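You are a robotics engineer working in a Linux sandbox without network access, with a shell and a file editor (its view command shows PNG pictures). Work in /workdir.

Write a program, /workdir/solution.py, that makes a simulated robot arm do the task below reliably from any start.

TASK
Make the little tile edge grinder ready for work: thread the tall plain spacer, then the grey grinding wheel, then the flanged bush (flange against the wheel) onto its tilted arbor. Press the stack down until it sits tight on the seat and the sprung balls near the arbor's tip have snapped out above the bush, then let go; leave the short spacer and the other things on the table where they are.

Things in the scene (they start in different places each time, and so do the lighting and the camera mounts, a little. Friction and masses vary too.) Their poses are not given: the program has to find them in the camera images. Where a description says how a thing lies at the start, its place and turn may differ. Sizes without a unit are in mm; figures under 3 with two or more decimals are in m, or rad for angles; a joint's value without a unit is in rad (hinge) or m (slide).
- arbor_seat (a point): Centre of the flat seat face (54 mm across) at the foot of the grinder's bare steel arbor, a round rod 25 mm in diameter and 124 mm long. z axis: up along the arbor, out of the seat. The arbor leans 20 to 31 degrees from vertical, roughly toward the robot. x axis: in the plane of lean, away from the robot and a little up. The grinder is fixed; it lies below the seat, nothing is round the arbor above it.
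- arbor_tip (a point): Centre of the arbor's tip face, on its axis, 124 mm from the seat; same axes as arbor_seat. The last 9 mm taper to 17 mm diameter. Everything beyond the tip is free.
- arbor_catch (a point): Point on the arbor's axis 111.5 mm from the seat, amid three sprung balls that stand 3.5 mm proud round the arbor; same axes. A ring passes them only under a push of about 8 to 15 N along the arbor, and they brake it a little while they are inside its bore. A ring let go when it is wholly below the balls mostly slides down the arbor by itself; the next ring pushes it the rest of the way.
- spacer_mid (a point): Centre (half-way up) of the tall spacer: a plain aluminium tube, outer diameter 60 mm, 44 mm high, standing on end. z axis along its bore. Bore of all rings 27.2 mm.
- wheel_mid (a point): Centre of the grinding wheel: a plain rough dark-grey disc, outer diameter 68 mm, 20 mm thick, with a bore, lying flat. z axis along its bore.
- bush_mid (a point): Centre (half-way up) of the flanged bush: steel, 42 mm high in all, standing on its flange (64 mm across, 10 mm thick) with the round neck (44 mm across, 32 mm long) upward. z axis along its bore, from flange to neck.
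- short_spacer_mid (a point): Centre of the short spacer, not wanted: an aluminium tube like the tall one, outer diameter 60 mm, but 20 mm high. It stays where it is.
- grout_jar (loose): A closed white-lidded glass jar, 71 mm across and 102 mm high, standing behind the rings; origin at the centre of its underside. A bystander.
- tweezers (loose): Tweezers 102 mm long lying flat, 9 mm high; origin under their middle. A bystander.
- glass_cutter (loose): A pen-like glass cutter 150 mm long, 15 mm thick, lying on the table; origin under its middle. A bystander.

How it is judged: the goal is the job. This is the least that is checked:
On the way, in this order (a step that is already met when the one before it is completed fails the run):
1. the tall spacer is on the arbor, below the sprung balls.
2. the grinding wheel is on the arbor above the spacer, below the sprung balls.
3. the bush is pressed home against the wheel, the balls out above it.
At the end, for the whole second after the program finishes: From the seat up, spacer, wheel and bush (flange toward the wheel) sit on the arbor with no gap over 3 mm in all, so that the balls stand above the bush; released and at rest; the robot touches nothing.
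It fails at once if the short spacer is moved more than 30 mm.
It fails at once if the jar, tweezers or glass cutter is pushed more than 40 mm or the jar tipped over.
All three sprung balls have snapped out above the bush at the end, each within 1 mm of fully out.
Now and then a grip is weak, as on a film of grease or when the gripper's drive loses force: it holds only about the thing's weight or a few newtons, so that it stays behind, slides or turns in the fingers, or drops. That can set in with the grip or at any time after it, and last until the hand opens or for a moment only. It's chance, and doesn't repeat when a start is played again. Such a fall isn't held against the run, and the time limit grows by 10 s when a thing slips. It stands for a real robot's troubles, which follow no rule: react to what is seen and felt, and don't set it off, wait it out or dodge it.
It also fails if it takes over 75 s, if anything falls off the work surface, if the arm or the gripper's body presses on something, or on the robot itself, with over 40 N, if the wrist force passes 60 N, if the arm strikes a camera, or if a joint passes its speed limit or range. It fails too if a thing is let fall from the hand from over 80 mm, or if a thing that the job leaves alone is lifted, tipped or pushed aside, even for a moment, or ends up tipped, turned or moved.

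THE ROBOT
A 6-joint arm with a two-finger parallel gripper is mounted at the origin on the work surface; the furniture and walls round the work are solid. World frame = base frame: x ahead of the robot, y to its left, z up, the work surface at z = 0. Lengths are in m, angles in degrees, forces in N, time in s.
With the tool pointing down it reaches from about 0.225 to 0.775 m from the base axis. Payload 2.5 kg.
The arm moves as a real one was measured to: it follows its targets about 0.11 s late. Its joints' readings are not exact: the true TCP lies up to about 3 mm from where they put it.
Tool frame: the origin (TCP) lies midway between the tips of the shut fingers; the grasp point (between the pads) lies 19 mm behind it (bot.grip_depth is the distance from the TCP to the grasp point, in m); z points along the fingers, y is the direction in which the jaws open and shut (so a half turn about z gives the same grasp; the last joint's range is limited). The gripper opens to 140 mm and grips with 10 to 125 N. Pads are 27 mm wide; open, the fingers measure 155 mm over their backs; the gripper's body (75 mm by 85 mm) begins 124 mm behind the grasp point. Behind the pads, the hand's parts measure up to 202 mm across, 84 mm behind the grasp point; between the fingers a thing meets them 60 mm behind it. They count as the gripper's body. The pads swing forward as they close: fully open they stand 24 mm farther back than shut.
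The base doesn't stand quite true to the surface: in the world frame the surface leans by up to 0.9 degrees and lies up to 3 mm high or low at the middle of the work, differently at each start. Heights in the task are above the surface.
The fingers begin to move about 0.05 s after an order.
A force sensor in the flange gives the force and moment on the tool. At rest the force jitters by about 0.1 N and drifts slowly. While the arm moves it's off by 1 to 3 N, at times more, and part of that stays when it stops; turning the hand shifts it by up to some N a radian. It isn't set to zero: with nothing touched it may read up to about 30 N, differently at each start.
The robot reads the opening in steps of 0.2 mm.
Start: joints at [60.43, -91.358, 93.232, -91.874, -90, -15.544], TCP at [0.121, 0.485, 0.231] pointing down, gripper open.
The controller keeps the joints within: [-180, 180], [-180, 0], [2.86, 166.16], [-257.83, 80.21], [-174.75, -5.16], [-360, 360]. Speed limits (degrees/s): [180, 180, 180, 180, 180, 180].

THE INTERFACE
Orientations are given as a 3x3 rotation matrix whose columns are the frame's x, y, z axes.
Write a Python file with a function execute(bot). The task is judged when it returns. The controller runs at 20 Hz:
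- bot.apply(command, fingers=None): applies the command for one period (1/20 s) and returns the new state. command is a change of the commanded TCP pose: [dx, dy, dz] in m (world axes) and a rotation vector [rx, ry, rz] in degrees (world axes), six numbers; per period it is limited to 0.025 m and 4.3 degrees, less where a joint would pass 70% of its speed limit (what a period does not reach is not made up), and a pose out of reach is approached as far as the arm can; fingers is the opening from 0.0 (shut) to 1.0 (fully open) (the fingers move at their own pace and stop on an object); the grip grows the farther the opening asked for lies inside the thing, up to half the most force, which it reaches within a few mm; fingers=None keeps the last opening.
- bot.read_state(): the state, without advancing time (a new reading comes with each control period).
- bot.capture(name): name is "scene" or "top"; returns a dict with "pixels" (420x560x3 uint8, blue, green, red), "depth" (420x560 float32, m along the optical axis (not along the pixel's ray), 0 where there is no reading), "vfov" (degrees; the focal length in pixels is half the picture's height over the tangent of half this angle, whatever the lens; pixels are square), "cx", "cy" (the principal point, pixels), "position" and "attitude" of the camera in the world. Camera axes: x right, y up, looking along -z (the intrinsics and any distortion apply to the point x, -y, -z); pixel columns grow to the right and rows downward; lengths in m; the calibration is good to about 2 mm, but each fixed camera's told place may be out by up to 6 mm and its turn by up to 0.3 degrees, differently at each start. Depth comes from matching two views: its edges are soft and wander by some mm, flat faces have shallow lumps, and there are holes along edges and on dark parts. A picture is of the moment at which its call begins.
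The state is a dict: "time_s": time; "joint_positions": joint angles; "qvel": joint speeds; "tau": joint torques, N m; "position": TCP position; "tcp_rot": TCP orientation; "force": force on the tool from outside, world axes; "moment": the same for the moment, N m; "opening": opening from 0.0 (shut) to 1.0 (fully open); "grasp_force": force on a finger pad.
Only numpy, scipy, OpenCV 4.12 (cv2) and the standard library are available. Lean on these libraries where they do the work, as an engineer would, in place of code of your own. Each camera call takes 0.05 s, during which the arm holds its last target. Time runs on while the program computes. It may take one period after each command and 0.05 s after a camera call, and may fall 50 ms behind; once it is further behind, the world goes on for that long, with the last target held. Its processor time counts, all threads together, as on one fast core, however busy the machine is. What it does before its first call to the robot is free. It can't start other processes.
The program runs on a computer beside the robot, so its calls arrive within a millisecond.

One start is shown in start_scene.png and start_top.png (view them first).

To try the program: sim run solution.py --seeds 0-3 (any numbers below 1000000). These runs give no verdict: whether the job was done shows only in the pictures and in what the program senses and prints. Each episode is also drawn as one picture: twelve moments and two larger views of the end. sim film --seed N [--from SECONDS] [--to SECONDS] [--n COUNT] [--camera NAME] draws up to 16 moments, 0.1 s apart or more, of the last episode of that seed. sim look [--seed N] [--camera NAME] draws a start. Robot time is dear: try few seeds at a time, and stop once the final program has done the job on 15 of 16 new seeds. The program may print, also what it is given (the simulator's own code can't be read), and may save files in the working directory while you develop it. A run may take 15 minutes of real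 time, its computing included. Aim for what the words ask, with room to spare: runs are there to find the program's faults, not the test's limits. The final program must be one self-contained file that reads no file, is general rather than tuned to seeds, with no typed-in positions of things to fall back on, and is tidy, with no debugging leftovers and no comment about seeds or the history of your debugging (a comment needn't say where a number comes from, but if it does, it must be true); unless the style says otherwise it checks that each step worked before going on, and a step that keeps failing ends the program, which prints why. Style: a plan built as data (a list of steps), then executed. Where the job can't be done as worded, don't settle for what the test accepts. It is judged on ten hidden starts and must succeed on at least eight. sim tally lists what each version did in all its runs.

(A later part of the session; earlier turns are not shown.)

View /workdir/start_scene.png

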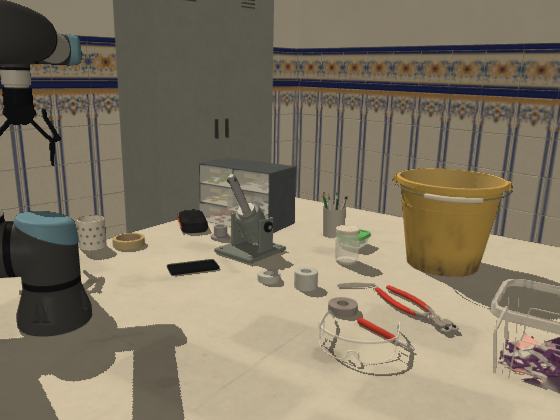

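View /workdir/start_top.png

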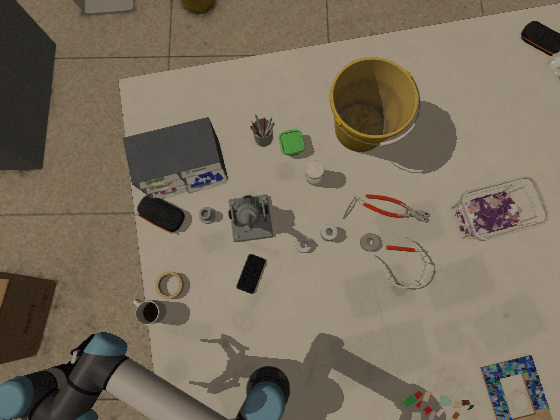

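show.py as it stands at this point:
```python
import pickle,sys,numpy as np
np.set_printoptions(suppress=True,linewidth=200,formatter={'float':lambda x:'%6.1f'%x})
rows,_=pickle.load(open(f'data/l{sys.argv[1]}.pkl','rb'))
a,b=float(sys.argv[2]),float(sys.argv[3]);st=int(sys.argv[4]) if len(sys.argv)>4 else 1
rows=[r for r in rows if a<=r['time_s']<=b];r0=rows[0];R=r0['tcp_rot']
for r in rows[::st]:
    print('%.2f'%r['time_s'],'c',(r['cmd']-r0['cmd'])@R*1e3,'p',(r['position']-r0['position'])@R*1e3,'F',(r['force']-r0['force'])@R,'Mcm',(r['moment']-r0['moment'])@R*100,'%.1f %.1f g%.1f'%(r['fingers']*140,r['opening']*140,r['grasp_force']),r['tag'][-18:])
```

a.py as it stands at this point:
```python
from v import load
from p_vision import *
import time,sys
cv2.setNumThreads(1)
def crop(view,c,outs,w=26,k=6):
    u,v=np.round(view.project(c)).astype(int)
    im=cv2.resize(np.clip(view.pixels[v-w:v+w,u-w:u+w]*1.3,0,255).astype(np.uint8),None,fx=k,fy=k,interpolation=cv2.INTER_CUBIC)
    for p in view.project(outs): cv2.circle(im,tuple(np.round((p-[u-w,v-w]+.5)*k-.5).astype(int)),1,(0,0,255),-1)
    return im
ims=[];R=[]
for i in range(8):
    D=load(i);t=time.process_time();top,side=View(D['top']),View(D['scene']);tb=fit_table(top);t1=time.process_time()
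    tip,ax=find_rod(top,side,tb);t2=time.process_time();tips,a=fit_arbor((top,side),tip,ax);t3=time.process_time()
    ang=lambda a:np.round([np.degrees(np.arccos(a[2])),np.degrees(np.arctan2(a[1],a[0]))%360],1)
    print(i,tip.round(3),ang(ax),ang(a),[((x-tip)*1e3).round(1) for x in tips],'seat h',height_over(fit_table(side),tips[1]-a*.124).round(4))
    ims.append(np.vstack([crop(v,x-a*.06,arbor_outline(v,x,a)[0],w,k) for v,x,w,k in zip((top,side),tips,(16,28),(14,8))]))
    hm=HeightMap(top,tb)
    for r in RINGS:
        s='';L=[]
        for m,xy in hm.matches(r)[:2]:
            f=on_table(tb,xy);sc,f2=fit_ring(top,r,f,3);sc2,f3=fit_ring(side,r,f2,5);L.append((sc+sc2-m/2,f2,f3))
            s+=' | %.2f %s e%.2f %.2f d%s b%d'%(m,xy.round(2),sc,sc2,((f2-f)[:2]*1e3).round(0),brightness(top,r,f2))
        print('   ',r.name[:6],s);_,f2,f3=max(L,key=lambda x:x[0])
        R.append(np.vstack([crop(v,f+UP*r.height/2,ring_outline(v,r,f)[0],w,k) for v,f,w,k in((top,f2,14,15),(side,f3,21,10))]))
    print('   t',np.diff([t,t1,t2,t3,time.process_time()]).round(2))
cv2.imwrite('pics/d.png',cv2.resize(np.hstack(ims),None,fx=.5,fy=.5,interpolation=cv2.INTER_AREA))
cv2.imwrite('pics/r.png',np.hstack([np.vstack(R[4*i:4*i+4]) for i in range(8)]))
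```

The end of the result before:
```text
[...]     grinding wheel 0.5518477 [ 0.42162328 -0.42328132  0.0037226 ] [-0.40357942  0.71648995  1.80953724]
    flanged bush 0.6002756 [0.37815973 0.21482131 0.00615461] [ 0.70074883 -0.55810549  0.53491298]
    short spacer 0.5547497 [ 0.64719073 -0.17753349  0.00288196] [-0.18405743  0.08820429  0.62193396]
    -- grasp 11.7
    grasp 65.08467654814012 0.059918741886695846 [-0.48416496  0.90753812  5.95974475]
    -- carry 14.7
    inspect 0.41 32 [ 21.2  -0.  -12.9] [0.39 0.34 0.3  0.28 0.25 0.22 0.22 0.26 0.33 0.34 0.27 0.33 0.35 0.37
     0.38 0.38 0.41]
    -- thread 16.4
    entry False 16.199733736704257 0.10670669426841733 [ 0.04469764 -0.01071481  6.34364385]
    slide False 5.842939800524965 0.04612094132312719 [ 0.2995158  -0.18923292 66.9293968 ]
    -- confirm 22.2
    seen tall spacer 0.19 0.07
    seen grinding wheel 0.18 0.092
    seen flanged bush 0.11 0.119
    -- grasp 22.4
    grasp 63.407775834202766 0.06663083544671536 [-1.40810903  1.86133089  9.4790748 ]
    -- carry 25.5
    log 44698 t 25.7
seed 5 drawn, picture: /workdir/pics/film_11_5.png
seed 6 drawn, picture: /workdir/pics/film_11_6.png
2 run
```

```bash
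cd /workdir; python3 show.py 44698 25.0 26; python3 show.py 21473 14.1 15.3; python3 show.py 21473 17.2 21 2
cat > shots.py <<'E'
import pickle,sys,numpy as np,cv2
ims=[]
for k in sys.argv[1:]:
    rows,sh=pickle.load(open(f'data/l{k}.pkl','rb'));last=1
    for t,n,c in sh:
        if n=='scene' and t>last+.5:
            im=cv2.resize(c['pixels'][135:235,215:295],None,fx=5,fy=5,interpolation=cv2.INTER_CUBIC);cv2.putText(im,'%s %.1f'%(k,t),(5,20),0,.6,(0,0,255));ims.append(im);last=t
while len(ims)%4: ims.append(ims[0]*0)
cv2.imwrite('pics/d.png',np.vstack([np.hstack(ims[i:i+4]) for i in range(0,len(ims),4)]))
E
python3 shots.py 21473 44698
```

View /workdir/pics/d.png

```text
25.00 c [   0.0    0.0    0.0] p [   0.0    0.0    0.0] F [   0.0    0.0    0.0] Mcm [   0.0    0.0    0.0] 90.0 90.0 g0.0 grasp/move
25.05 c [  -0.0   -0.0    0.3] p [   0.0    0.1    1.8] F [  -0.4    1.0   -0.5] Mcm [  -3.4   -1.0    0.0] 90.0 90.0 g0.0 grasp/move
25.10 c [  -0.0   -0.0    0.3] p [   0.0    0.1    2.8] F [  -1.0    0.6   -0.4] Mcm [  -1.6   -1.4    1.1] 90.0 90.0 g0.0 grasp/move/hold
25.15 c [  -0.0   -0.0    0.3] p [   0.0    0.1    3.3] F [  -0.4    0.7   -0.8] Mcm [  -2.2   -0.5    0.2] 90.0 90.0 g0.0 grasp/move/hold
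25.20 c [  -0.0   -0.0    0.3] p [   0.0    0.0    3.5] F [  -0.5    1.1   -1.1] Mcm [  -2.0   -1.6    0.6] 90.0 90.0 g0.0 grasp/move/hold
25.25 c [  -0.0   -0.0    0.3] p [  -0.0    0.0    3.6] F [  -0.2    0.7   -1.0] Mcm [  -2.8   -1.9   -0.0] 90.0 90.0 g0.0 grasp/move/hold
25.30 c [  -0.0   -0.0    0.3] p [   0.0    0.0    3.6] F [  -0.2    0.7   -1.2] Mcm [  -3.6   -2.4   -0.9] 60.0 90.0 g0.0 p/set_fingers/hold
25.35 c [  -0.0   -0.0    0.3] p [  -0.0   -0.0    3.6] F [  -0.3    0.7   -0.9] Mcm [  -2.8   -1.9   -0.0] 60.0 80.0 g0.0 p/set_fingers/hold
25.40 c [  -0.0   -0.0    0.3] p [  -0.0   -0.0    3.6] F [  -0.3    1.1   -0.9] Mcm [  -2.8   -1.9    0.0] 60.0 67.7 g0.0 grasp/set_fingers
25.45 c [  -0.0   -0.0    0.3] p [  -0.1   -0.5    2.9] F [  -0.3    2.5   -8.1] Mcm [ -83.2    1.1   -0.9] 60.0 63.1 g63.3 grasp/set_fingers
25.50 c [  -0.0   -0.0    0.3] p [  -0.1   -0.4    2.9] F [  -0.0    2.1   -9.5] Mcm [ -70.2    4.9   -0.9] 60.0 63.1 g63.4 grasp/set_fingers
25.55 c [   0.0    0.0   -1.5] p [  -0.1   -0.4    2.9] F [  -0.6    0.9   -5.9] Mcm [ -24.3   -6.9   -0.4] 60.0 63.1 g63.2 carry/move
25.60 c [   0.0    0.0   -7.0] p [  -0.0   -0.1    2.6] F [  -0.4    0.5    2.6] Mcm [  -1.8   -0.5    1.8] 60.0 63.1 g63.3 carry/move
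25.65 c [   0.1    0.1  -17.9] p [   0.1    0.5    0.4] F [  -0.2    0.5    4.8] Mcm [  -0.0    1.3    0.9] 60.0 62.9 g64.9 carry/move
25.70 c [   0.2    0.2  -34.3] p [   0.2    0.8   -5.6] F [   0.3    1.3    3.8] Mcm [  -3.8    0.9   -0.9] 60.0 65.2 g20.9 carry/move
14.12 c [   0.0    0.0    0.0] p [   0.0    0.0    0.0] F [   0.0    0.0    0.0] Mcm [   0.0    0.0    0.0] 82.0 82.0 g0.0 grasp/move
14.17 c [  -0.0   -0.0    0.3] p [   0.1    0.0    1.8] F [   0.3   -0.1    0.5] Mcm [  -1.7    1.9   -0.8] 82.0 82.0 g0.0 grasp/move
14.22 c [  -0.0   -0.0    0.3] p [   0.1    0.0    2.9] F [   0.3   -0.3    0.1] Mcm [   2.1   -1.6   -0.7] 82.0 82.0 g0.0 grasp/move/hold
14.27 c [  -0.0   -0.0    0.3] p [   0.1    0.0    3.4] F [   0.0   -0.7    0.2] Mcm [   0.8   -1.8   -1.8] 82.0 82.0 g0.0 grasp/move/hold
14.32 c [  -0.0   -0.0    0.3] p [   0.0    0.0    3.5] F [   0.1   -0.7    0.2] Mcm [  -0.0   -0.4   -0.6] 82.0 82.0 g0.0 grasp/move/hold
14.37 c [  -0.0   -0.0    0.3] p [  -0.0    0.0    3.6] F [   0.2   -0.6    0.3] Mcm [  -0.9    0.4   -1.0] 82.0 82.0 g0.0 grasp/move/hold
14.42 c [  -0.0   -0.0    0.3] p [  -0.0   -0.0    3.6] F [   0.1   -0.7    0.3] Mcm [  -0.9   -0.2   -0.7] 52.0 82.0 g0.0 p/set_fingers/hold
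14.47 c [  -0.0   -0.0    0.3] p [  -0.0   -0.0    3.6] F [   0.1   -0.8    0.7] Mcm [  -0.9    0.4   -1.0] 52.0 72.0 g0.0 p/set_fingers/hold
14.52 c [  -0.0   -0.0    0.3] p [  -0.0   -0.0    3.6] F [   3.4    4.3  -19.7] Mcm [-103.3   98.1   -4.7] 52.0 59.9 g18.8 grasp/set_fingers
14.57 c [  -0.0   -0.0    0.3] p [  -0.4   -0.2    3.1] F [   0.0   -0.1   -3.5] Mcm [ -13.7   -7.4    0.5] 52.0 58.1 g63.3 grasp/set_fingers
14.62 c [  -0.0   -0.0    0.3] p [  -0.4   -0.2    3.1] F [   0.3   -0.2   -4.9] Mcm [ -18.1   -1.3    0.2] 52.0 58.1 g63.4 grasp/set_fingers
14.67 c [  -0.0    0.0   -1.6] p [  -0.4   -0.2    3.1] F [  -0.6   -0.8   -2.2] Mcm [  -1.8  -26.2    1.4] 52.0 58.1 g63.2 carry/move
14.72 c [  -0.1    0.1   -7.1] p [  -0.0    0.0    2.7] F [   0.8   -0.6    3.8] Mcm [  -1.6    6.6    1.4] 52.0 58.1 g62.8 carry/move
14.77 c [  -0.2    0.1  -18.1] p [   0.4    0.3    0.4] F [   0.8   -0.4    3.8] Mcm [   3.8    3.6    1.2] 52.0 58.1 g62.8 carry/move
14.82 c [  -0.3    0.3  -34.7] p [   0.6    0.5   -5.6] F [   0.9   -0.5    5.2] Mcm [  -0.5    0.5   -1.5] 52.0 58.1 g62.9 carry/move
14.87 c [  -0.5    0.4  -55.0] p [   0.5    0.6  -16.3] F [   0.5   -0.9    4.9] Mcm [   1.5    2.1   -0.5] 52.0 58.1 g62.9 carry/move
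14.92 c [  -0.7    0.6  -77.0] p [   0.2    0.6  -31.8] F [   0.0   -1.1    5.0] Mcm [   2.2    5.2    1.4] 52.0 58.1 g62.9 carry/move
14.97 c [  -0.6    0.4  -99.1] p [  -0.4    0.5  -50.7] F [  -0.5   -0.5    3.5] Mcm [   0.0   -1.6   -0.7] 52.0 58.1 g62.9 carry/move
15.02 c [   0.1   -0.6 -120.9] p [  -0.8    0.3  -71.6] F [  -1.7    0.6    1.9] Mcm [  -7.5   -7.7   -2.9] 52.0 58.1 g62.9 carry/move
15.07 c [   1.9   -3.1 -142.4] p [  -0.8   -0.3  -93.3] F [  -0.9    0.6    2.9] Mcm [ -11.2   -9.3   -1.2] 52.0 58.1 g62.9 carry/move
15.12 c [   4.9   -7.1 -163.7] p [  -0.1   -1.6 -115.0] F [  -0.2    0.9    2.2] Mcm [ -12.6   -8.2    1.9] 52.0 58.1 g62.9 carry/move
15.17 c [   8.8  -12.2 -184.6] p [   1.7   -4.1 -136.6] F [   0.0    0.7    1.6] Mcm [ -14.0   -9.5    1.1] 52.0 58.1 g62.9 carry/move
15.22 c [  13.2  -18.1 -205.4] p [   4.5   -7.9 -157.8] F [   1.2    0.9    2.3] Mcm [ -15.3   -1.4    1.8] 52.0 58.1 g62.9 carry/move
15.27 c [  17.7  -24.0 -226.2] p [   8.2  -12.7 -178.9] F [   1.2    0.9    3.0] Mcm [ -15.4    6.4    0.5] 52.0 58.1 g62.9 carry/move
17.22 c [   0.0    0.0    0.0] p [   0.0    0.0    0.0] F [   0.0    0.0    0.0] Mcm [   0.0    0.0    0.0] 52.0 56.1 g62.7 thread/move/hold
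17.32 c [   0.0    0.0    0.0] p [  -0.0    0.0    0.0] F [   0.1   -0.0    0.1] Mcm [   0.6    0.6    0.1] 52.0 56.1 g62.7 thread/tare/hold
17.42 c [  -0.0    0.0    1.1] p [  -0.0    0.0    0.2] F [   0.3   -0.4   -0.2] Mcm [   0.7    0.0   -0.1] 52.0 56.1 g62.7 hread/push_to/push
17.52 c [  -0.0    0.0    2.2] p [  -0.0    0.0    1.1] F [  -0.2    0.1    0.7] Mcm [  -1.7    1.1   -0.6] 52.0 56.1 g62.7 hread/push_to/push
17.62 c [  -0.0    0.0    3.3] p [  -0.0    0.0    2.2] F [   0.6   -0.2    0.5] Mcm [  -1.5    3.5    0.8] 52.0 56.1 g62.7 hread/push_to/push
17.72 c [  -0.0    0.0    4.4] p [  -0.0    0.0    3.3] F [  -0.1    0.0    0.8] Mcm [  -1.4    0.4   -1.1] 52.0 56.1 g62.7 hread/push_to/push
17.82 c [  -0.0    0.0    5.5] p [  -0.0    0.0    4.4] F [   0.1   -0.2    0.5] Mcm [  -1.2    2.6    1.2] 52.0 56.1 g62.7 hread/push_to/push
17.92 c [  -0.0    0.0    6.6] p [  -0.0    0.0    5.5] F [  -0.6    0.1    0.8] Mcm [  -3.4    0.3   -1.8] 52.0 56.1 g62.7 hread/push_to/push
18.02 c [  -0.0    0.0    7.7] p [  -0.0    0.0    6.6] F [  -0.6    0.3    0.7] Mcm [  -4.4    0.7   -2.0] 52.0 56.1 g62.7 hread/push_to/push
18.12 c [  -0.0    0.0    8.8] p [  -0.1    0.0    7.6] F [  -0.8   -0.5   -1.1] Mcm [   6.1  -13.2   -0.4] 52.0 56.1 g62.9 hread/push_to/push
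18.22 c [  -0.0    0.0    9.9] p [  -0.4    0.1    8.4] F [  -0.8   -1.1   -3.5] Mcm [   9.8  -33.2    1.0] 52.0 56.1 g63.1 hread/push_to/push
18.32 c [  -0.0    0.0   11.0] p [  -0.5    0.2    9.3] F [  -0.0   -0.9   -9.8] Mcm [  31.2    4.8   -0.6] 52.0 56.1 g63.4 hread/push_to/push
18.42 c [  -0.0    0.0   12.1] p [  -0.8    0.3   10.0] F [  -0.5   -0.9  -11.1] Mcm [  39.3   -7.7   -1.0] 52.0 56.1 g64.6 hread/push_to/push
18.52 c [  -0.0    0.0   13.2] p [  -0.8    0.2   11.1] F [  -0.7   -1.1  -11.0] Mcm [  39.8  -14.3   -0.6] 52.0 56.1 g66.2 hread/push_to/push
18.62 c [  -0.0    0.0   14.3] p [  -0.9    0.3   12.1] F [  -0.5   -0.9  -11.6] Mcm [  40.3  -13.6    0.1] 52.0 56.1 g68.1 hread/push_to/push
18.72 c [  -0.0    0.0   15.4] p [  -0.9    0.3   13.2] F [  -0.3   -1.1  -11.9] Mcm [  41.1  -15.0    0.1] 52.0 56.1 g70.0 hread/push_to/push
18.82 c [  -0.0    0.0   16.5] p [  -0.9    0.3   14.3] F [  -0.6   -1.3  -11.6] Mcm [  42.3  -14.4   -0.3] 52.0 56.1 g72.0 hread/push_to/push
18.92 c [  -0.0   -0.0   17.6] p [  -0.9    0.3   15.3] F [  -0.9   -1.0  -12.3] Mcm [  41.3  -16.8   -1.6] 52.0 56.3 g74.0 hread/push_to/push
19.02 c [  -0.0   -0.0   18.7] p [  -1.0    0.3   16.4] F [  -0.6   -0.8  -12.6] Mcm [  44.3  -16.7   -0.5] 52.0 56.3 g76.1 hread/push_to/push
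19.12 c [  -0.0   -0.0   19.5] p [  -1.0    0.4   17.3] F [  -0.4   -0.8  -14.5] Mcm [  20.8   -8.4   -0.4] 52.0 56.3 g76.9 hread/push_to/push
19.22 c [  -0.0   -0.0   20.0] p [  -1.1    0.4   18.2] F [  -0.7    0.1  -12.5] Mcm [  10.0  -27.7    0.9] 52.0 56.3 g76.9 hread/push_to/push
19.32 c [  -0.0   -0.0   21.1] p [  -1.0    0.4   19.0] F [  -1.6    0.0   -9.9] Mcm [  -1.1  -47.5   -0.5] 52.0 56.3 g76.6 hread/push_to/push
19.42 c [  -0.1    0.0   23.1] p [  -0.8    0.3   20.2] F [  -2.8    0.8   -6.0] Mcm [ -20.2  -74.3   -2.2] 52.0 56.3 g76.2 hread/push_to/push
19.52 c [  -0.2    0.0   26.4] p [  -0.8    0.3   22.6] F [  -3.1    1.0   -4.1] Mcm [ -27.0  -84.1   -2.9] 52.0 56.3 g76.1 hread/push_to/push
19.62 c [  -0.3    0.1   29.7] p [  -0.9    0.3   25.7] F [  -2.5    1.6   -4.6] Mcm [ -27.0  -82.5   -3.3] 52.0 56.3 g76.1 hread/push_to/push
19.72 c [  -0.4    0.1   33.0] p [  -1.0    0.4   29.0] F [  -2.8    1.2   -4.5] Mcm [ -23.3  -77.8   -2.8] 52.0 56.3 g76.1 hread/push_to/push
19.82 c [  -0.5    0.2   36.3] p [  -1.1    0.4   32.3] F [  -2.8    0.7   -4.3] Mcm [ -16.3  -71.1   -1.6] 52.0 56.3 g76.1 hread/push_to/push
19.92 c [  -0.6    0.2   39.6] p [  -1.2    0.4   35.6] F [  -2.7    0.2   -4.2] Mcm [ -10.3  -70.5   -0.7] 52.0 56.3 g76.1 hread/push_to/push
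20.02 c [  -0.7    0.2   42.9] p [  -1.3    0.4   38.9] F [  -3.1   -0.1   -4.2] Mcm [ -10.3  -67.5   -1.8] 52.0 56.3 g76.1 hread/push_to/push
20.12 c [  -0.8    0.2   46.2] p [  -1.3    0.4   42.2] F [  -1.9    0.5   -4.7] Mcm [ -13.3  -63.2   -1.1] 52.0 56.3 g76.1 hread/push_to/push
20.22 c [  -0.8    0.2   49.5] p [  -1.4    0.4   45.5] F [  -2.2    0.5   -4.5] Mcm [  -9.9  -63.8    0.9] 52.0 56.3 g76.1 hread/push_to/push
20.32 c [  -0.9    0.2   52.8] p [  -1.5    0.4   48.8] F [  -2.1    0.2   -4.5] Mcm [  -9.0  -62.0    0.8] 52.0 56.3 g76.1 hread/push_to/push
20.42 c [  -0.9    0.2   56.1] p [  -1.5    0.4   52.1] F [  -2.3   -0.3   -4.1] Mcm [  -9.2  -63.2   -0.1] 52.0 56.3 g76.1 hread/push_to/push
20.52 c [  -1.0    0.2   59.4] p [  -1.6    0.4   55.4] F [  -2.3    1.4   -3.9] Mcm [ -13.6  -63.2   -2.9] 52.0 56.3 g76.1 hread/push_to/push
20.62 c [  -1.1    0.3   62.7] p [  -1.6    0.5   58.7] F [  -2.5   -0.0   -4.3] Mcm [  -6.8  -62.3   -1.8] 52.0 56.3 g76.1 hread/push_to/push
20.72 c [  -1.2    0.3   66.0] p [  -1.7    0.5   62.1] F [  -3.0   -0.5   -3.8] Mcm [  -2.9  -67.6   -1.8] 52.0 56.3 g76.0 hread/push_to/push
20.82 c [  -1.2    0.3   69.3] p [  -1.4    0.3   65.8] F [  -3.1    0.1    3.7] Mcm [ -22.8  -85.7   -1.3] 52.0 56.3 g75.4 hread/push_to/push
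20.92 c [  -1.3    0.3   72.6] p [  -1.3    0.3   69.2] F [  -0.3    0.1   -0.1] Mcm [   0.7   -1.3   -1.6] 52.0 56.3 g75.6 hread/push_to/push
```

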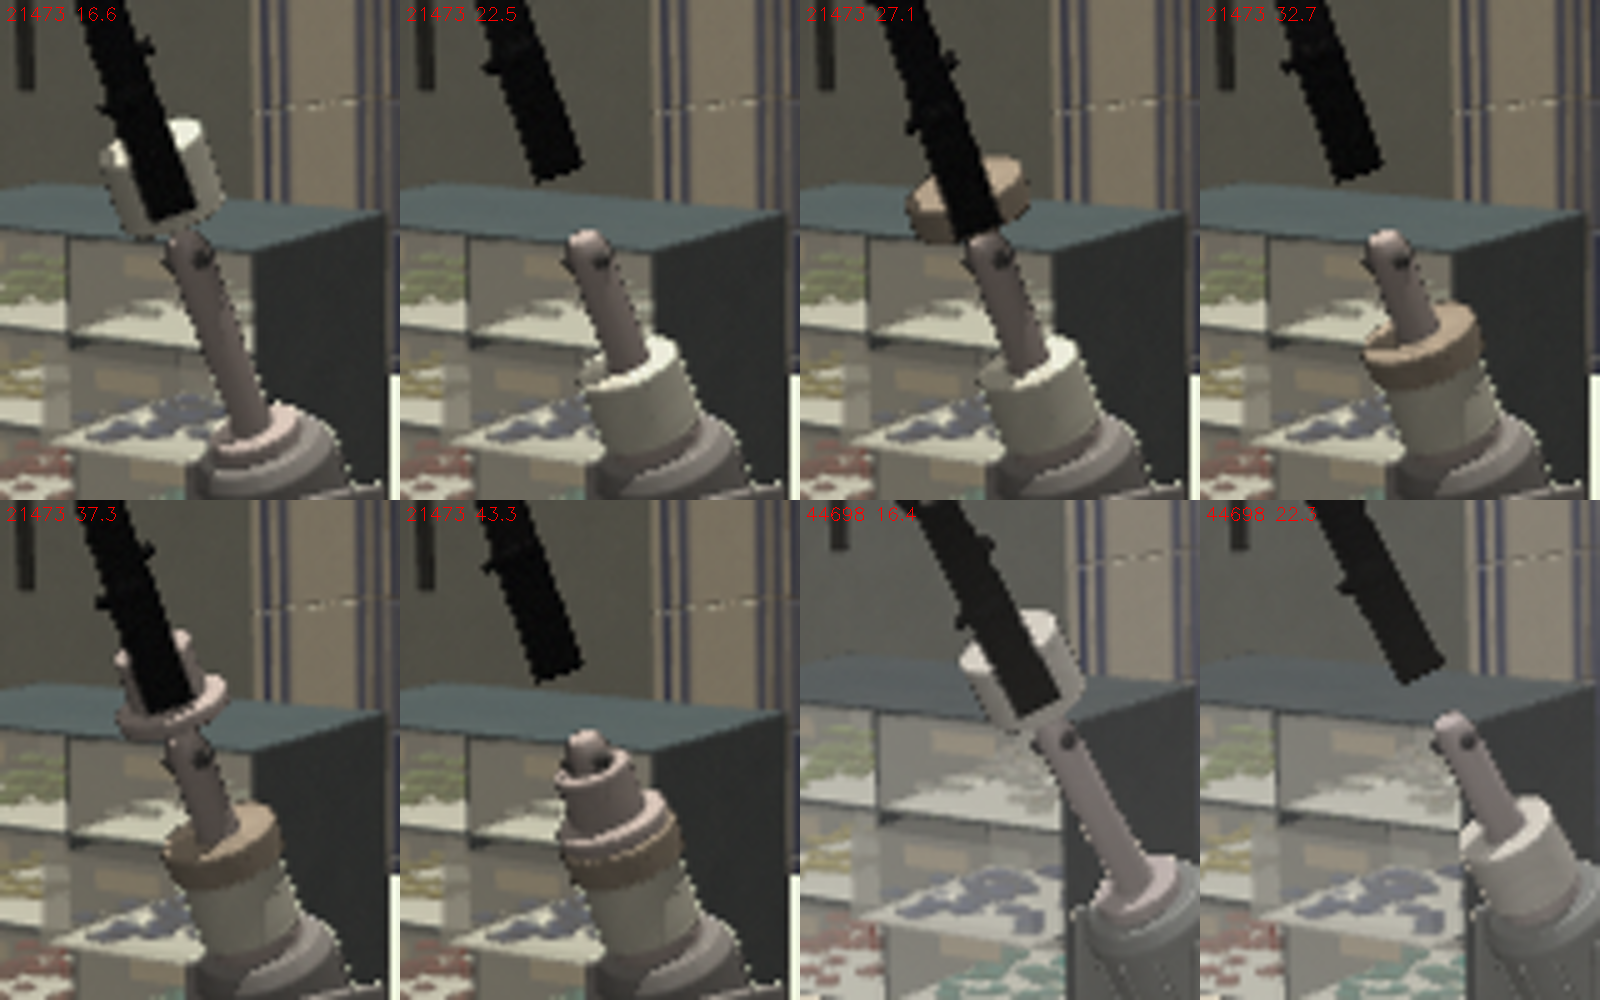

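```bash
cd /workdir; python3 show.py 44698 17.0 21 2 | cut -c1-6,30-150; echo; python3 show.py 21473 27.7 30.6 2| cut -c1-6,30-150; echo;  python3 show.py 21473 37.9 42.4 2| cut -c1-6,30-150; python3 show.py 21473 15.2 17.2 2| cut -c1-6,30-150;
```

```text
17.00 ] p [   0.0    0.0    0.0] F [   0.0    0.0    0.0] Mcm [   0.0    0.0    0.0] 52.0 56.3 g64.5 thread/move/hold
17.10 ] p [  -0.0    0.0    0.1] F [   0.0    0.0    0.1] Mcm [   0.2    0.2   -0.8] 52.0 56.3 g64.5 thread/tare/hold
17.20 ] p [  -0.1    0.0    0.1] F [  -0.1   -0.1   -0.1] Mcm [   0.8    0.7    0.3] 52.0 56.3 g64.5 hread/push_to/push
17.30 ] p [  -0.1    0.0    0.6] F [   0.5    0.1   -0.5] Mcm [  -0.1    1.9   -1.5] 52.0 56.3 g64.5 hread/push_to/push
17.40 ] p [  -0.1    0.0    1.7] F [   0.0    0.3   -0.2] Mcm [  -1.3    0.1   -0.9] 52.0 56.3 g64.5 hread/push_to/push
17.50 ] p [  -0.1    0.0    2.8] F [  -0.1    0.8    0.2] Mcm [  -0.9   -0.9   -0.3] 52.0 56.3 g64.5 hread/push_to/push
17.60 ] p [  -0.1    0.0    3.9] F [   0.5   -0.3    0.1] Mcm [   0.9    1.7   -1.7] 52.0 56.3 g64.5 hread/push_to/push
17.70 ] p [  -0.1    0.0    5.0] F [   0.4    0.1    0.8] Mcm [   1.2    2.3   -1.5] 52.0 56.3 g64.5 hread/push_to/push
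17.80 ] p [  -0.1    0.0    6.1] F [  -0.3   -0.1    0.2] Mcm [   2.0    0.8    0.1] 52.0 56.3 g64.5 hread/push_to/push
17.90 ] p [  -0.1    0.0    7.2] F [  -0.5   -0.1   -0.2] Mcm [  -0.5   -0.9   -0.8] 52.0 56.3 g64.5 hread/push_to/push
18.00 ] p [  -0.1    0.0    8.3] F [   0.5   -0.4    0.1] Mcm [   1.4    2.8   -0.5] 52.0 56.3 g64.5 hread/push_to/push
18.10 ] p [  -0.1    0.0    9.4] F [  -0.3   -0.1    0.1] Mcm [   1.2    1.7   -1.4] 52.0 56.3 g64.5 hread/push_to/push
18.20 ] p [  -0.1    0.0   10.4] F [   0.1    0.5   -1.3] Mcm [ -10.3   -2.0   -1.4] 52.0 56.3 g64.5 hread/push_to/push
18.30 ] p [  -0.3    0.2   11.2] F [   1.6   -0.7   -9.9] Mcm [  23.8   70.5   -0.2] 52.0 56.3 g65.3 hread/push_to/push
18.40 ] p [  -0.6    0.3   11.8] F [   1.9   -1.5  -15.6] Mcm [  60.0   85.4   -0.9] 52.0 56.3 g65.8 hread/push_to/push
18.50 ] p [  -0.8    0.5   12.5] F [   1.7   -1.4  -15.8] Mcm [  40.4   73.3   -1.0] 52.0 56.3 g65.8 hread/push_to/push
18.60 ] p [  -0.7    0.4   13.2] F [   1.6   -0.7  -12.2] Mcm [  30.9   60.2   -1.0] 52.0 56.3 g65.7 hread/push_to/push
18.70 ] p [  -0.6    0.3   14.2] F [   0.9   -0.6   -9.2] Mcm [  20.4   39.1   -0.2] 52.0 56.3 g65.4 hread/push_to/push
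18.80 ] p [  -0.3    0.2   15.6] F [   0.2   -0.0   -4.9] Mcm [   3.0   10.1    1.2] 52.0 56.3 g64.9 hread/push_to/push
18.90 ] p [  -0.2    0.1   16.9] F [  -0.1   -0.2   -3.6] Mcm [  -3.1    5.1    1.0] 52.0 56.3 g64.9 hread/push_to/push
19.00 ] p [  -0.2    0.1   18.0] F [   0.2   -0.3   -3.9] Mcm [  -6.1    4.4    1.2] 52.0 56.3 g64.9 hread/push_to/push
19.10 ] p [  -0.2    0.1   19.1] F [   0.0    0.4   -3.5] Mcm [  -6.5    5.0   -1.3] 52.0 56.3 g64.9 hread/push_to/push
19.20 ] p [  -0.2    0.1   20.2] F [  -0.3    0.8   -3.5] Mcm [  -7.7    3.3    0.4] 52.0 56.3 g64.9 hread/push_to/push
19.30 ] p [  -0.3    0.2   21.6] F [  -0.1    0.9   -4.7] Mcm [  -0.2   12.4   -0.9] 52.0 56.3 g64.9 hread/push_to/push
19.40 ] p [  -0.3    0.2   24.4] F [   0.2   -0.1   -5.3] Mcm [   1.4   14.2    0.8] 52.0 56.3 g64.9 hread/push_to/push
19.50 ] p [  -0.3    0.2   27.6] F [   0.7    0.2   -5.0] Mcm [   2.8   16.1    0.4] 52.0 56.3 g64.9 hread/push_to/push
19.60 ] p [  -0.3    0.2   30.9] F [  -0.3   -0.2   -5.3] Mcm [   3.0   16.2    1.7] 52.0 56.3 g64.9 hread/push_to/push
19.70 ] p [  -0.3    0.2   34.2] F [   0.1    0.0   -5.4] Mcm [   2.0   15.1    2.1] 52.0 56.3 g64.9 hread/push_to/push
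19.80 ] p [  -0.3    0.2   37.5] F [   0.3    0.3   -4.8] Mcm [   0.1   15.6    0.3] 52.0 56.3 g64.9 hread/push_to/push
19.90 ] p [  -0.3    0.2   40.8] F [   0.4    0.3   -5.3] Mcm [  -0.6   16.3   -0.1] 52.0 56.3 g64.9 hread/push_to/push
20.00 ] p [  -0.3    0.2   44.1] F [   0.6    0.8   -5.7] Mcm [  -0.5   17.4   -1.9] 52.0 56.3 g64.9 hread/push_to/push
20.10 ] p [  -0.3    0.1   47.4] F [   0.3    0.2   -4.9] Mcm [   1.7   19.6   -1.9] 52.0 56.3 g64.9 hread/push_to/push
20.20 ] p [  -0.3    0.2   50.7] F [   0.1    0.2   -5.5] Mcm [  -0.4   18.3    0.1] 52.0 56.3 g64.9 hread/push_to/push
20.30 ] p [  -0.3    0.2   54.0] F [   0.2   -0.8   -5.4] Mcm [   3.3   18.0    1.1] 52.0 56.3 g64.9 hread/push_to/push
20.40 ] p [  -0.3    0.2   57.3] F [   0.9    0.5   -3.4] Mcm [  -9.3   13.1   -2.1] 52.0 56.3 g64.9 hread/push_to/push
20.50 ] p [   0.1   -0.1   61.1] F [   0.0   -0.5   -0.9] Mcm [  -0.5   -0.0    1.9] 52.0 56.3 g64.4 hread/push_to/push
20.60 ] p [   0.0   -0.1   64.3] F [  -0.6   -0.8   -0.8] Mcm [   1.5   -2.7    2.7] 52.0 56.3 g64.4 hread/push_to/push
20.70 ] p [   0.0   -0.0   67.6] F [   0.4    0.2   -0.1] Mcm [   0.4    1.2   -1.5] 52.0 56.3 g64.4 hread/push_to/push
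20.80 ] p [  -0.0   -0.0   70.9] F [  -0.0    0.1   -0.1] Mcm [  -1.1    0.4   -1.1] 52.0 56.3 g64.4 hread/push_to/push
20.90 ] p [  -0.0   -0.0   74.2] F [  -0.1   -0.2   -0.3] Mcm [   0.7    0.4    1.2] 52.0 56.3 g64.4 hread/push_to/push
21.00 ] p [   0.0   -0.0   77.5] F [   0.1   -0.4   -0.8] Mcm [  -0.9   -0.9    1.6] 52.0 56.3 g64.4 hread/push_to/push

27.72 ] p [   0.0    0.0    0.0] F [   0.0    0.0    0.0] Mcm [   0.0    0.0    0.0] 60.0 63.6 g63.9 thread/move/hold
27.82 ] p [  -0.0    0.0    0.0] F [  -0.2   -0.0   -0.1] Mcm [   1.0   -0.8   -0.4] 60.0 63.6 g63.9 thread/tare/hold
27.92 ] p [  -0.1    0.0    0.2] F [  -0.4    0.3    0.2] Mcm [   0.4    0.3    0.1] 60.0 63.6 g63.9 hread/push_to/push
28.02 ] p [  -0.0    0.0    1.1] F [  -0.6    0.4   -0.7] Mcm [  -1.0   -1.6   -1.4] 60.0 63.6 g63.9 hread/push_to/push
28.12 ] p [  -0.0    0.0    2.2] F [   0.1    0.1   -0.3] Mcm [   0.9   -0.3    0.7] 60.0 63.6 g63.9 hread/push_to/push
28.22 ] p [  -0.0    0.0    3.3] F [  -0.2    0.1   -0.1] Mcm [   0.3    0.6    0.0] 60.0 63.6 g63.9 hread/push_to/push
28.32 ] p [  -0.0    0.0    4.4] F [  -0.5    0.3    0.7] Mcm [  -2.8    0.7    0.4] 60.0 63.6 g63.9 hread/push_to/push
28.42 ] p [  -0.0    0.0    5.5] F [  -0.3    0.4   -0.6] Mcm [   0.7   -1.6   -0.7] 60.0 63.6 g63.9 hread/push_to/push
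28.52 ] p [  -0.0    0.0    6.6] F [  -0.3   -0.0   -0.7] Mcm [   2.4   -2.2   -0.7] 60.0 63.6 g63.9 hread/push_to/push
28.62 ] p [  -0.0    0.0    7.7] F [   0.3    0.2   -0.9] Mcm [  -0.1   -0.1    0.1] 60.0 63.6 g63.9 hread/push_to/push
28.72 ] p [  -0.0    0.0    8.8] F [  -0.2    0.3   -0.5] Mcm [   0.8   -0.7    0.1] 60.0 63.6 g63.9 hread/push_to/push
28.82 ] p [  -0.1    0.0    9.8] F [  -0.6   -0.4   -2.8] Mcm [   9.6  -18.3    0.7] 60.0 63.6 g64.1 hread/push_to/push
28.92 ] p [  -0.5    0.1   10.5] F [  -1.6   -0.7   -6.3] Mcm [  28.5  -52.1    1.6] 60.0 63.6 g64.4 hread/push_to/push
29.02 ] p [  -0.9    0.1   11.2] F [  -0.2   -1.6  -13.4] Mcm [  67.5   -9.7    0.9] 60.0 63.6 g65.0 hread/push_to/push
29.12 ] p [  -1.2    0.3   11.8] F [  -0.1   -1.5  -16.8] Mcm [  62.3   -0.0    1.1] 60.0 63.6 g65.2 hread/push_to/push
29.22 ] p [  -1.2    0.3   12.5] F [  -1.4   -1.1  -13.8] Mcm [  49.7  -30.6   -0.7] 60.0 63.6 g65.0 hread/push_to/push
29.32 ] p [  -1.0    0.2   13.4] F [  -1.3   -0.8  -11.3] Mcm [  44.4  -34.2    0.7] 60.0 63.6 g64.8 hread/push_to/push
29.42 ] p [  -0.9    0.1   14.7] F [  -2.4   -1.3   -6.2] Mcm [  36.8  -65.8    1.6] 60.0 63.6 g64.4 hread/push_to/push
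29.52 ] p [  -0.7    0.0   16.1] F [  -2.3   -0.8   -4.1] Mcm [  24.6  -74.7    1.2] 60.0 63.6 g64.3 hread/push_to/push
29.62 ] p [  -0.7   -0.0   17.2] F [  -2.2   -0.7   -4.4] Mcm [  22.7  -71.7    2.2] 60.0 63.6 g64.3 hread/push_to/push
29.72 ] p [  -0.8   -0.0   18.3] F [  -2.1   -0.8   -5.1] Mcm [  24.0  -70.0    2.1] 60.0 63.6 g64.3 hread/push_to/push
29.82 ] p [  -0.8   -0.0   19.4] F [  -2.1   -0.7   -4.7] Mcm [  21.8  -67.1    3.1] 60.0 63.6 g64.3 hread/push_to/push
29.92 ] p [  -0.8   -0.0   20.5] F [  -1.8   -0.8   -5.2] Mcm [  25.0  -55.5    3.3] 60.0 63.6 g64.3 hread/push_to/push
30.02 ] p [  -1.0    0.0   22.6] F [  -2.1   -0.7   -6.8] Mcm [  25.6  -53.0   -0.6] 60.0 63.6 g64.4 hread/push_to/push
30.12 ] p [  -1.0   -0.0   25.7] F [  -1.6    0.0   -6.1] Mcm [  20.1  -43.9    0.0] 60.0 63.6 g64.4 hread/push_to/push
30.22 ] p [  -1.0   -0.0   29.0] F [  -1.8   -0.5   -6.5] Mcm [  18.9  -46.1   -0.9] 60.0 63.6 g64.4 hread/push_to/push
30.32 ] p [  -1.0   -0.0   32.3] F [  -1.6    0.1   -3.8] Mcm [   1.4  -51.2    0.9] 60.0 63.6 g64.2 hread/push_to/push
30.42 ] p [  -0.5    0.4   36.0] F [  -2.3    4.4    1.3] Mcm [-137.6  -56.3   -2.9] 60.0 63.6 g64.0 hread/push_to/push
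30.52 ] p [  -0.4   -0.0   39.5] F [  -0.2    0.6    0.1] Mcm [  -2.5   -1.2   -2.0] 60.0 63.6 g64.1 hread/push_to/push

37.92 ] p [   0.0    0.0    0.0] F [   0.0    0.0    0.0] Mcm [   0.0    0.0    0.0] 36.0 40.5 g62.6 thread/move/hold
38.02 ] p [  -0.0    0.0    0.0] F [  -0.1    0.1   -0.2] Mcm [  -0.1    0.8    0.5] 36.0 40.5 g62.6 thread/tare/hold
38.12 ] p [  -0.1    0.0    0.2] F [   0.5    0.3   -0.1] Mcm [   1.1    0.5    1.5] 36.0 40.5 g62.6 hread/push_to/push
38.22 ] p [  -0.0    0.0    1.1] F [   0.3   -0.1   -0.7] Mcm [   3.7    0.7    2.7] 36.0 40.5 g62.6 hread/push_to/push
38.32 ] p [  -0.0    0.0    2.2] F [   0.5   -0.3   -0.2] Mcm [   4.3    4.2    4.1] 36.0 40.5 g62.6 hread/push_to/push
38.42 ] p [  -0.0    0.0    3.3] F [  -0.1   -0.3    0.3] Mcm [   1.5    2.4    2.2] 36.0 40.5 g62.6 hread/push_to/push
38.52 ] p [  -0.0    0.0    4.4] F [  -0.0    0.1    0.2] Mcm [   3.1    0.7    0.8] 36.0 40.5 g62.6 hread/push_to/push
38.62 ] p [  -0.0    0.0    5.5] F [   0.2   -0.5    0.1] Mcm [   4.9    1.3    3.4] 36.0 40.5 g62.6 hread/push_to/push
38.72 ] p [  -0.0    0.0    6.6] F [   0.3   -0.4   -0.3] Mcm [   3.6    2.8    3.3] 36.0 40.5 g62.6 hread/push_to/push
38.82 ] p [  -0.0    0.0    7.7] F [  -0.0   -0.5    0.1] Mcm [   3.9    2.7    3.3] 36.0 40.5 g62.6 hread/push_to/push
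38.92 ] p [  -0.0    0.0    8.8] F [   0.4   -0.3   -0.3] Mcm [   2.9    0.8    1.8] 36.0 40.5 g62.6 hread/push_to/push
39.02 ] p [  -0.0    0.0    9.9] F [   0.1   -0.0    0.1] Mcm [   2.3    2.7    3.5] 36.0 40.5 g62.6 hread/push_to/push
39.12 ] p [  -0.1    0.2   10.8] F [   0.2    0.8   -4.8] Mcm [ -22.8   13.6    0.9] 36.0 40.5 g62.9 hread/push_to/push
39.22 ] p [  -0.4    0.3   11.4] F [   2.0   -0.4  -12.1] Mcm [  14.8   71.6    2.4] 36.0 40.5 g63.6 hread/push_to/push
39.32 ] p [  -0.7    0.5   12.0] F [   1.4   -0.6  -15.6] Mcm [  15.6   67.1    4.0] 36.0 40.5 g63.9 hread/push_to/push
39.42 ] p [  -0.7    0.6   12.8] F [   1.9   -0.2  -13.4] Mcm [  -4.7   62.7    3.2] 36.0 40.5 g63.8 hread/push_to/push
39.52 ] p [  -0.5    0.5   13.6] F [   1.6    0.7  -11.2] Mcm [ -20.3   50.6    3.0] 36.0 40.5 g63.7 hread/push_to/push
39.62 ] p [  -0.4    0.5   14.8] F [   0.6    1.5   -6.5] Mcm [ -49.8   15.7    4.4] 36.0 40.5 g63.2 hread/push_to/push
39.72 ] p [  -0.2    0.5   16.2] F [  -0.2    2.2   -4.2] Mcm [ -79.7   -9.6    3.2] 36.0 40.5 g62.9 hread/push_to/push
39.82 ] p [  -0.2    0.5   17.4] F [   0.2    2.3   -3.6] Mcm [ -79.4  -11.7    1.8] 36.0 40.5 g62.9 hread/push_to/push
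39.92 ] p [  -0.2    0.6   18.5] F [  -0.1    1.9   -4.0] Mcm [ -72.3  -12.8    3.6] 36.0 40.5 g62.9 hread/push_to/push
40.02 ] p [  -0.2    0.6   19.6] F [  -0.0    1.9   -3.9] Mcm [ -66.5  -14.2    2.3] 36.0 40.5 g62.8 hread/push_to/push
40.12 ] p [  -0.2    0.6   20.7] F [  -0.3    1.7   -4.2] Mcm [ -57.6   -6.4    2.3] 36.0 40.5 g62.8 hread/push_to/push
40.22 ] p [  -0.2    0.7   22.7] F [  -0.1    1.6   -4.2] Mcm [ -53.2   -1.9    1.5] 36.0 40.5 g62.9 hread/push_to/push
40.32 ] p [  -0.2    0.7   25.8] F [   0.0    2.2   -4.8] Mcm [ -54.7   -2.0    2.1] 36.0 40.5 g63.0 hread/push_to/push
40.42 ] p [  -0.2    0.7   29.1] F [  -0.2    1.1   -5.5] Mcm [ -46.5   -2.9    2.7] 36.0 40.5 g63.0 hread/push_to/push
40.52 ] p [  -0.2    0.7   32.4] F [   0.2    1.6   -4.9] Mcm [ -50.2    0.4    1.5] 36.0 40.5 g63.0 hread/push_to/push
40.62 ] p [  -0.2    0.7   35.7] F [   0.2    1.8   -4.9] Mcm [ -50.7    0.5    0.7] 36.0 40.5 g63.0 hread/push_to/push
40.72 ] p [  -0.2    0.7   39.0] F [   0.2    1.2   -5.3] Mcm [ -44.0    2.9    4.3] 36.0 40.5 g63.0 hread/push_to/push
40.82 ] p [  -0.2    0.7   42.3] F [   0.3    1.2   -5.6] Mcm [ -41.2    2.5    3.5] 36.0 40.5 g63.0 hread/push_to/push
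40.92 ] p [  -0.2    0.7   45.6] F [   0.5    0.9   -5.8] Mcm [ -36.7    3.0    4.8] 36.0 40.5 g63.0 hread/push_to/push
41.02 ] p [  -0.2    0.7   48.9] F [  -0.5    1.1   -5.1] Mcm [ -38.3   -1.9    1.2] 36.0 40.5 g63.0 hread/push_to/push
41.12 ] p [  -0.2    0.7   52.2] F [  -0.3    2.0   -5.6] Mcm [ -44.5   -8.2   -0.1] 36.0 40.5 g63.0 hread/push_to/push
41.22 ] p [  -0.2    0.7   54.4] F [   0.1    2.3   -3.6] Mcm [ -50.4   -7.8    0.4] 36.0 40.5 g62.9 hread/push_to/push
41.32 ] p [  -0.1    0.7   55.7] F [  -0.7    1.9   -2.4] Mcm [ -42.9  -10.5   -0.5] 36.0 40.5 g62.8 hread/push_to/push
41.42 ] p [   0.0    0.6   57.1] F [  -0.6    1.8    1.0] Mcm [ -33.8  -26.1    0.8] 36.0 40.5 g62.5 hread/push_to/push
41.52 ] p [   0.2    0.6   58.4] F [  -1.3    1.7    5.1] Mcm [ -45.2  -36.0    0.8] 36.0 40.5 g62.2 hread/push_to/push
41.62 ] p [   0.4    0.5   59.9] F [  -1.2    1.7    8.8] Mcm [ -44.2  -44.7    1.0] 36.0 40.5 g62.2 hread/push_to/push
41.72 ] p [   0.3    0.6   60.8] F [   0.7    0.7    1.1] Mcm [ -11.7    9.9    1.0] 36.0 40.5 g62.9 hread/push_to/push
41.82 ] p [   0.1    0.6   61.6] F [   0.1    0.3   -0.9] Mcm [   2.5    0.8    1.2] 36.0 40.5 g63.0 hread/push_to/push
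41.92 ] p [  -0.4    0.8   62.1] F [   2.7   -0.4  -13.4] Mcm [  63.6   66.4    9.1] 36.0 40.5 g64.1 hread/push_to/push
42.02 ] p [  -0.7    0.9   62.4] F [   7.1   -2.7  -27.9] Mcm [ 181.0  217.5   10.4] 36.0 40.5 g65.3 hread/push_to/push
42.12 ] p [  -0.8    0.9   62.5] F [   7.5   -3.1  -30.7] Mcm [ 206.0  228.5   10.3] 36.0 40.5 g65.6 hread/push_to/push
42.22 ] p [  -0.1    0.8   63.2] F [  -0.9    0.5   -2.3] Mcm [ -16.1  -23.9    1.5] 84.0 50.5 g0.0 r/set_fingers/hold
42.32 ] p [   0.4    0.6   64.1] F [  -0.7    0.7   -2.6] Mcm [ -14.1  -25.8    1.6] 84.0 75.4 g0.0 _arbor/set_fingers
15.22 ] p [   0.0    0.0    0.0] F [   0.0    0.0    0.0] Mcm [   0.0    0.0    0.0] 52.0 58.1 g62.9 carry/move
15.32 ] p [   6.2  -10.9  -42.1] F [  -0.4   -1.5    1.6] Mcm [   3.8   14.5   -0.9] 52.0 58.1 g62.9 carry/move
15.42 ] p [  13.3  -23.3  -83.5] F [  -0.2   -1.0    0.0] Mcm [   2.3   21.0   -0.8] 52.0 58.1 g62.9 carry/move
15.52 ] p [  21.5  -36.5 -119.2] F [   0.7    0.4   -1.2] Mcm [  -5.1   22.3   -1.3] 52.0 58.1 g62.9 carry/move
15.62 ] p [  32.2  -50.7 -139.4] F [   0.2    1.7   -1.4] Mcm [ -17.3   33.2   -3.2] 52.0 58.1 g62.9 carry/move
15.72 ] p [  45.3  -66.0 -145.0] F [   0.2    1.5    0.7] Mcm [ -28.5   45.8   -7.3] 52.0 58.1 g62.9 carry/move
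15.82 ] p [  59.1  -81.7 -145.1] F [   1.6    1.1    0.8] Mcm [ -37.7   60.7   -6.5] 52.0 58.1 g62.9 carry/move
15.92 ] p [  73.0  -97.5 -144.3] F [   2.3    3.3    1.0] Mcm [ -52.4   65.6  -10.9] 52.0 58.1 g62.9 carry/move
16.02 ] p [  86.8 -113.4 -143.4] F [   1.4    3.3    1.5] Mcm [ -68.3   70.7  -14.2] 52.0 58.1 g62.9 carry/move
16.12 ] p [ 100.5 -129.3 -142.3] F [   1.9    3.5    0.3] Mcm [ -75.1   77.9  -17.2] 52.0 58.1 g62.9 carry/move
16.22 ] p [ 111.2 -144.3 -137.3] F [   2.2    4.3    0.5] Mcm [ -83.9   86.4  -18.9] 52.0 58.1 g62.9 carry/move
16.32 ] p [ 115.8 -155.3 -125.9] F [   2.0    4.0    1.9] Mcm [ -88.3   87.9  -18.7] 52.0 58.1 g62.9 carry/move
16.42 ] p [ 116.1 -160.3 -116.1] F [   1.2    4.4    2.6] Mcm [ -98.8   77.1  -25.7] 52.0 58.1 g62.9 carry/move/hold
16.52 ] p [ 115.6 -161.6 -113.2] F [   0.8    4.2    1.6] Mcm [ -95.4   73.7  -27.7] 52.0 58.1 g62.9 carry/move/hold
16.67 ] p [ 115.5 -161.9 -112.8] F [   0.6    5.4    1.3] Mcm [-102.3   72.8  -28.6] 52.0 56.1 g62.7 thread/move
16.77 ] p [ 115.3 -162.0 -112.3] F [   1.5    4.9    0.0] Mcm [ -97.0   75.2  -27.1] 52.0 56.1 g62.7 thread/move
16.87 ] p [ 114.5 -162.7 -109.8] F [   1.9    5.6    0.6] Mcm [-101.0   76.2  -24.1] 52.0 56.1 g62.7 thread/move
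16.97 ] p [ 113.5 -163.6 -105.8] F [   0.4    5.1    1.6] Mcm [-103.7   72.5  -27.5] 52.0 56.1 g62.7 thread/move
17.07 ] p [ 112.9 -164.2 -103.2] F [   1.5    5.3    2.2] Mcm [-105.9   77.3  -22.8] 52.0 56.1 g62.7 thread/move/hold
17.17 ] p [ 112.7 -164.4 -102.6] F [   1.2    5.1    1.5] Mcm [-102.8   75.1  -24.8] 52.0 56.1 g62.7 thread/move/hold
```

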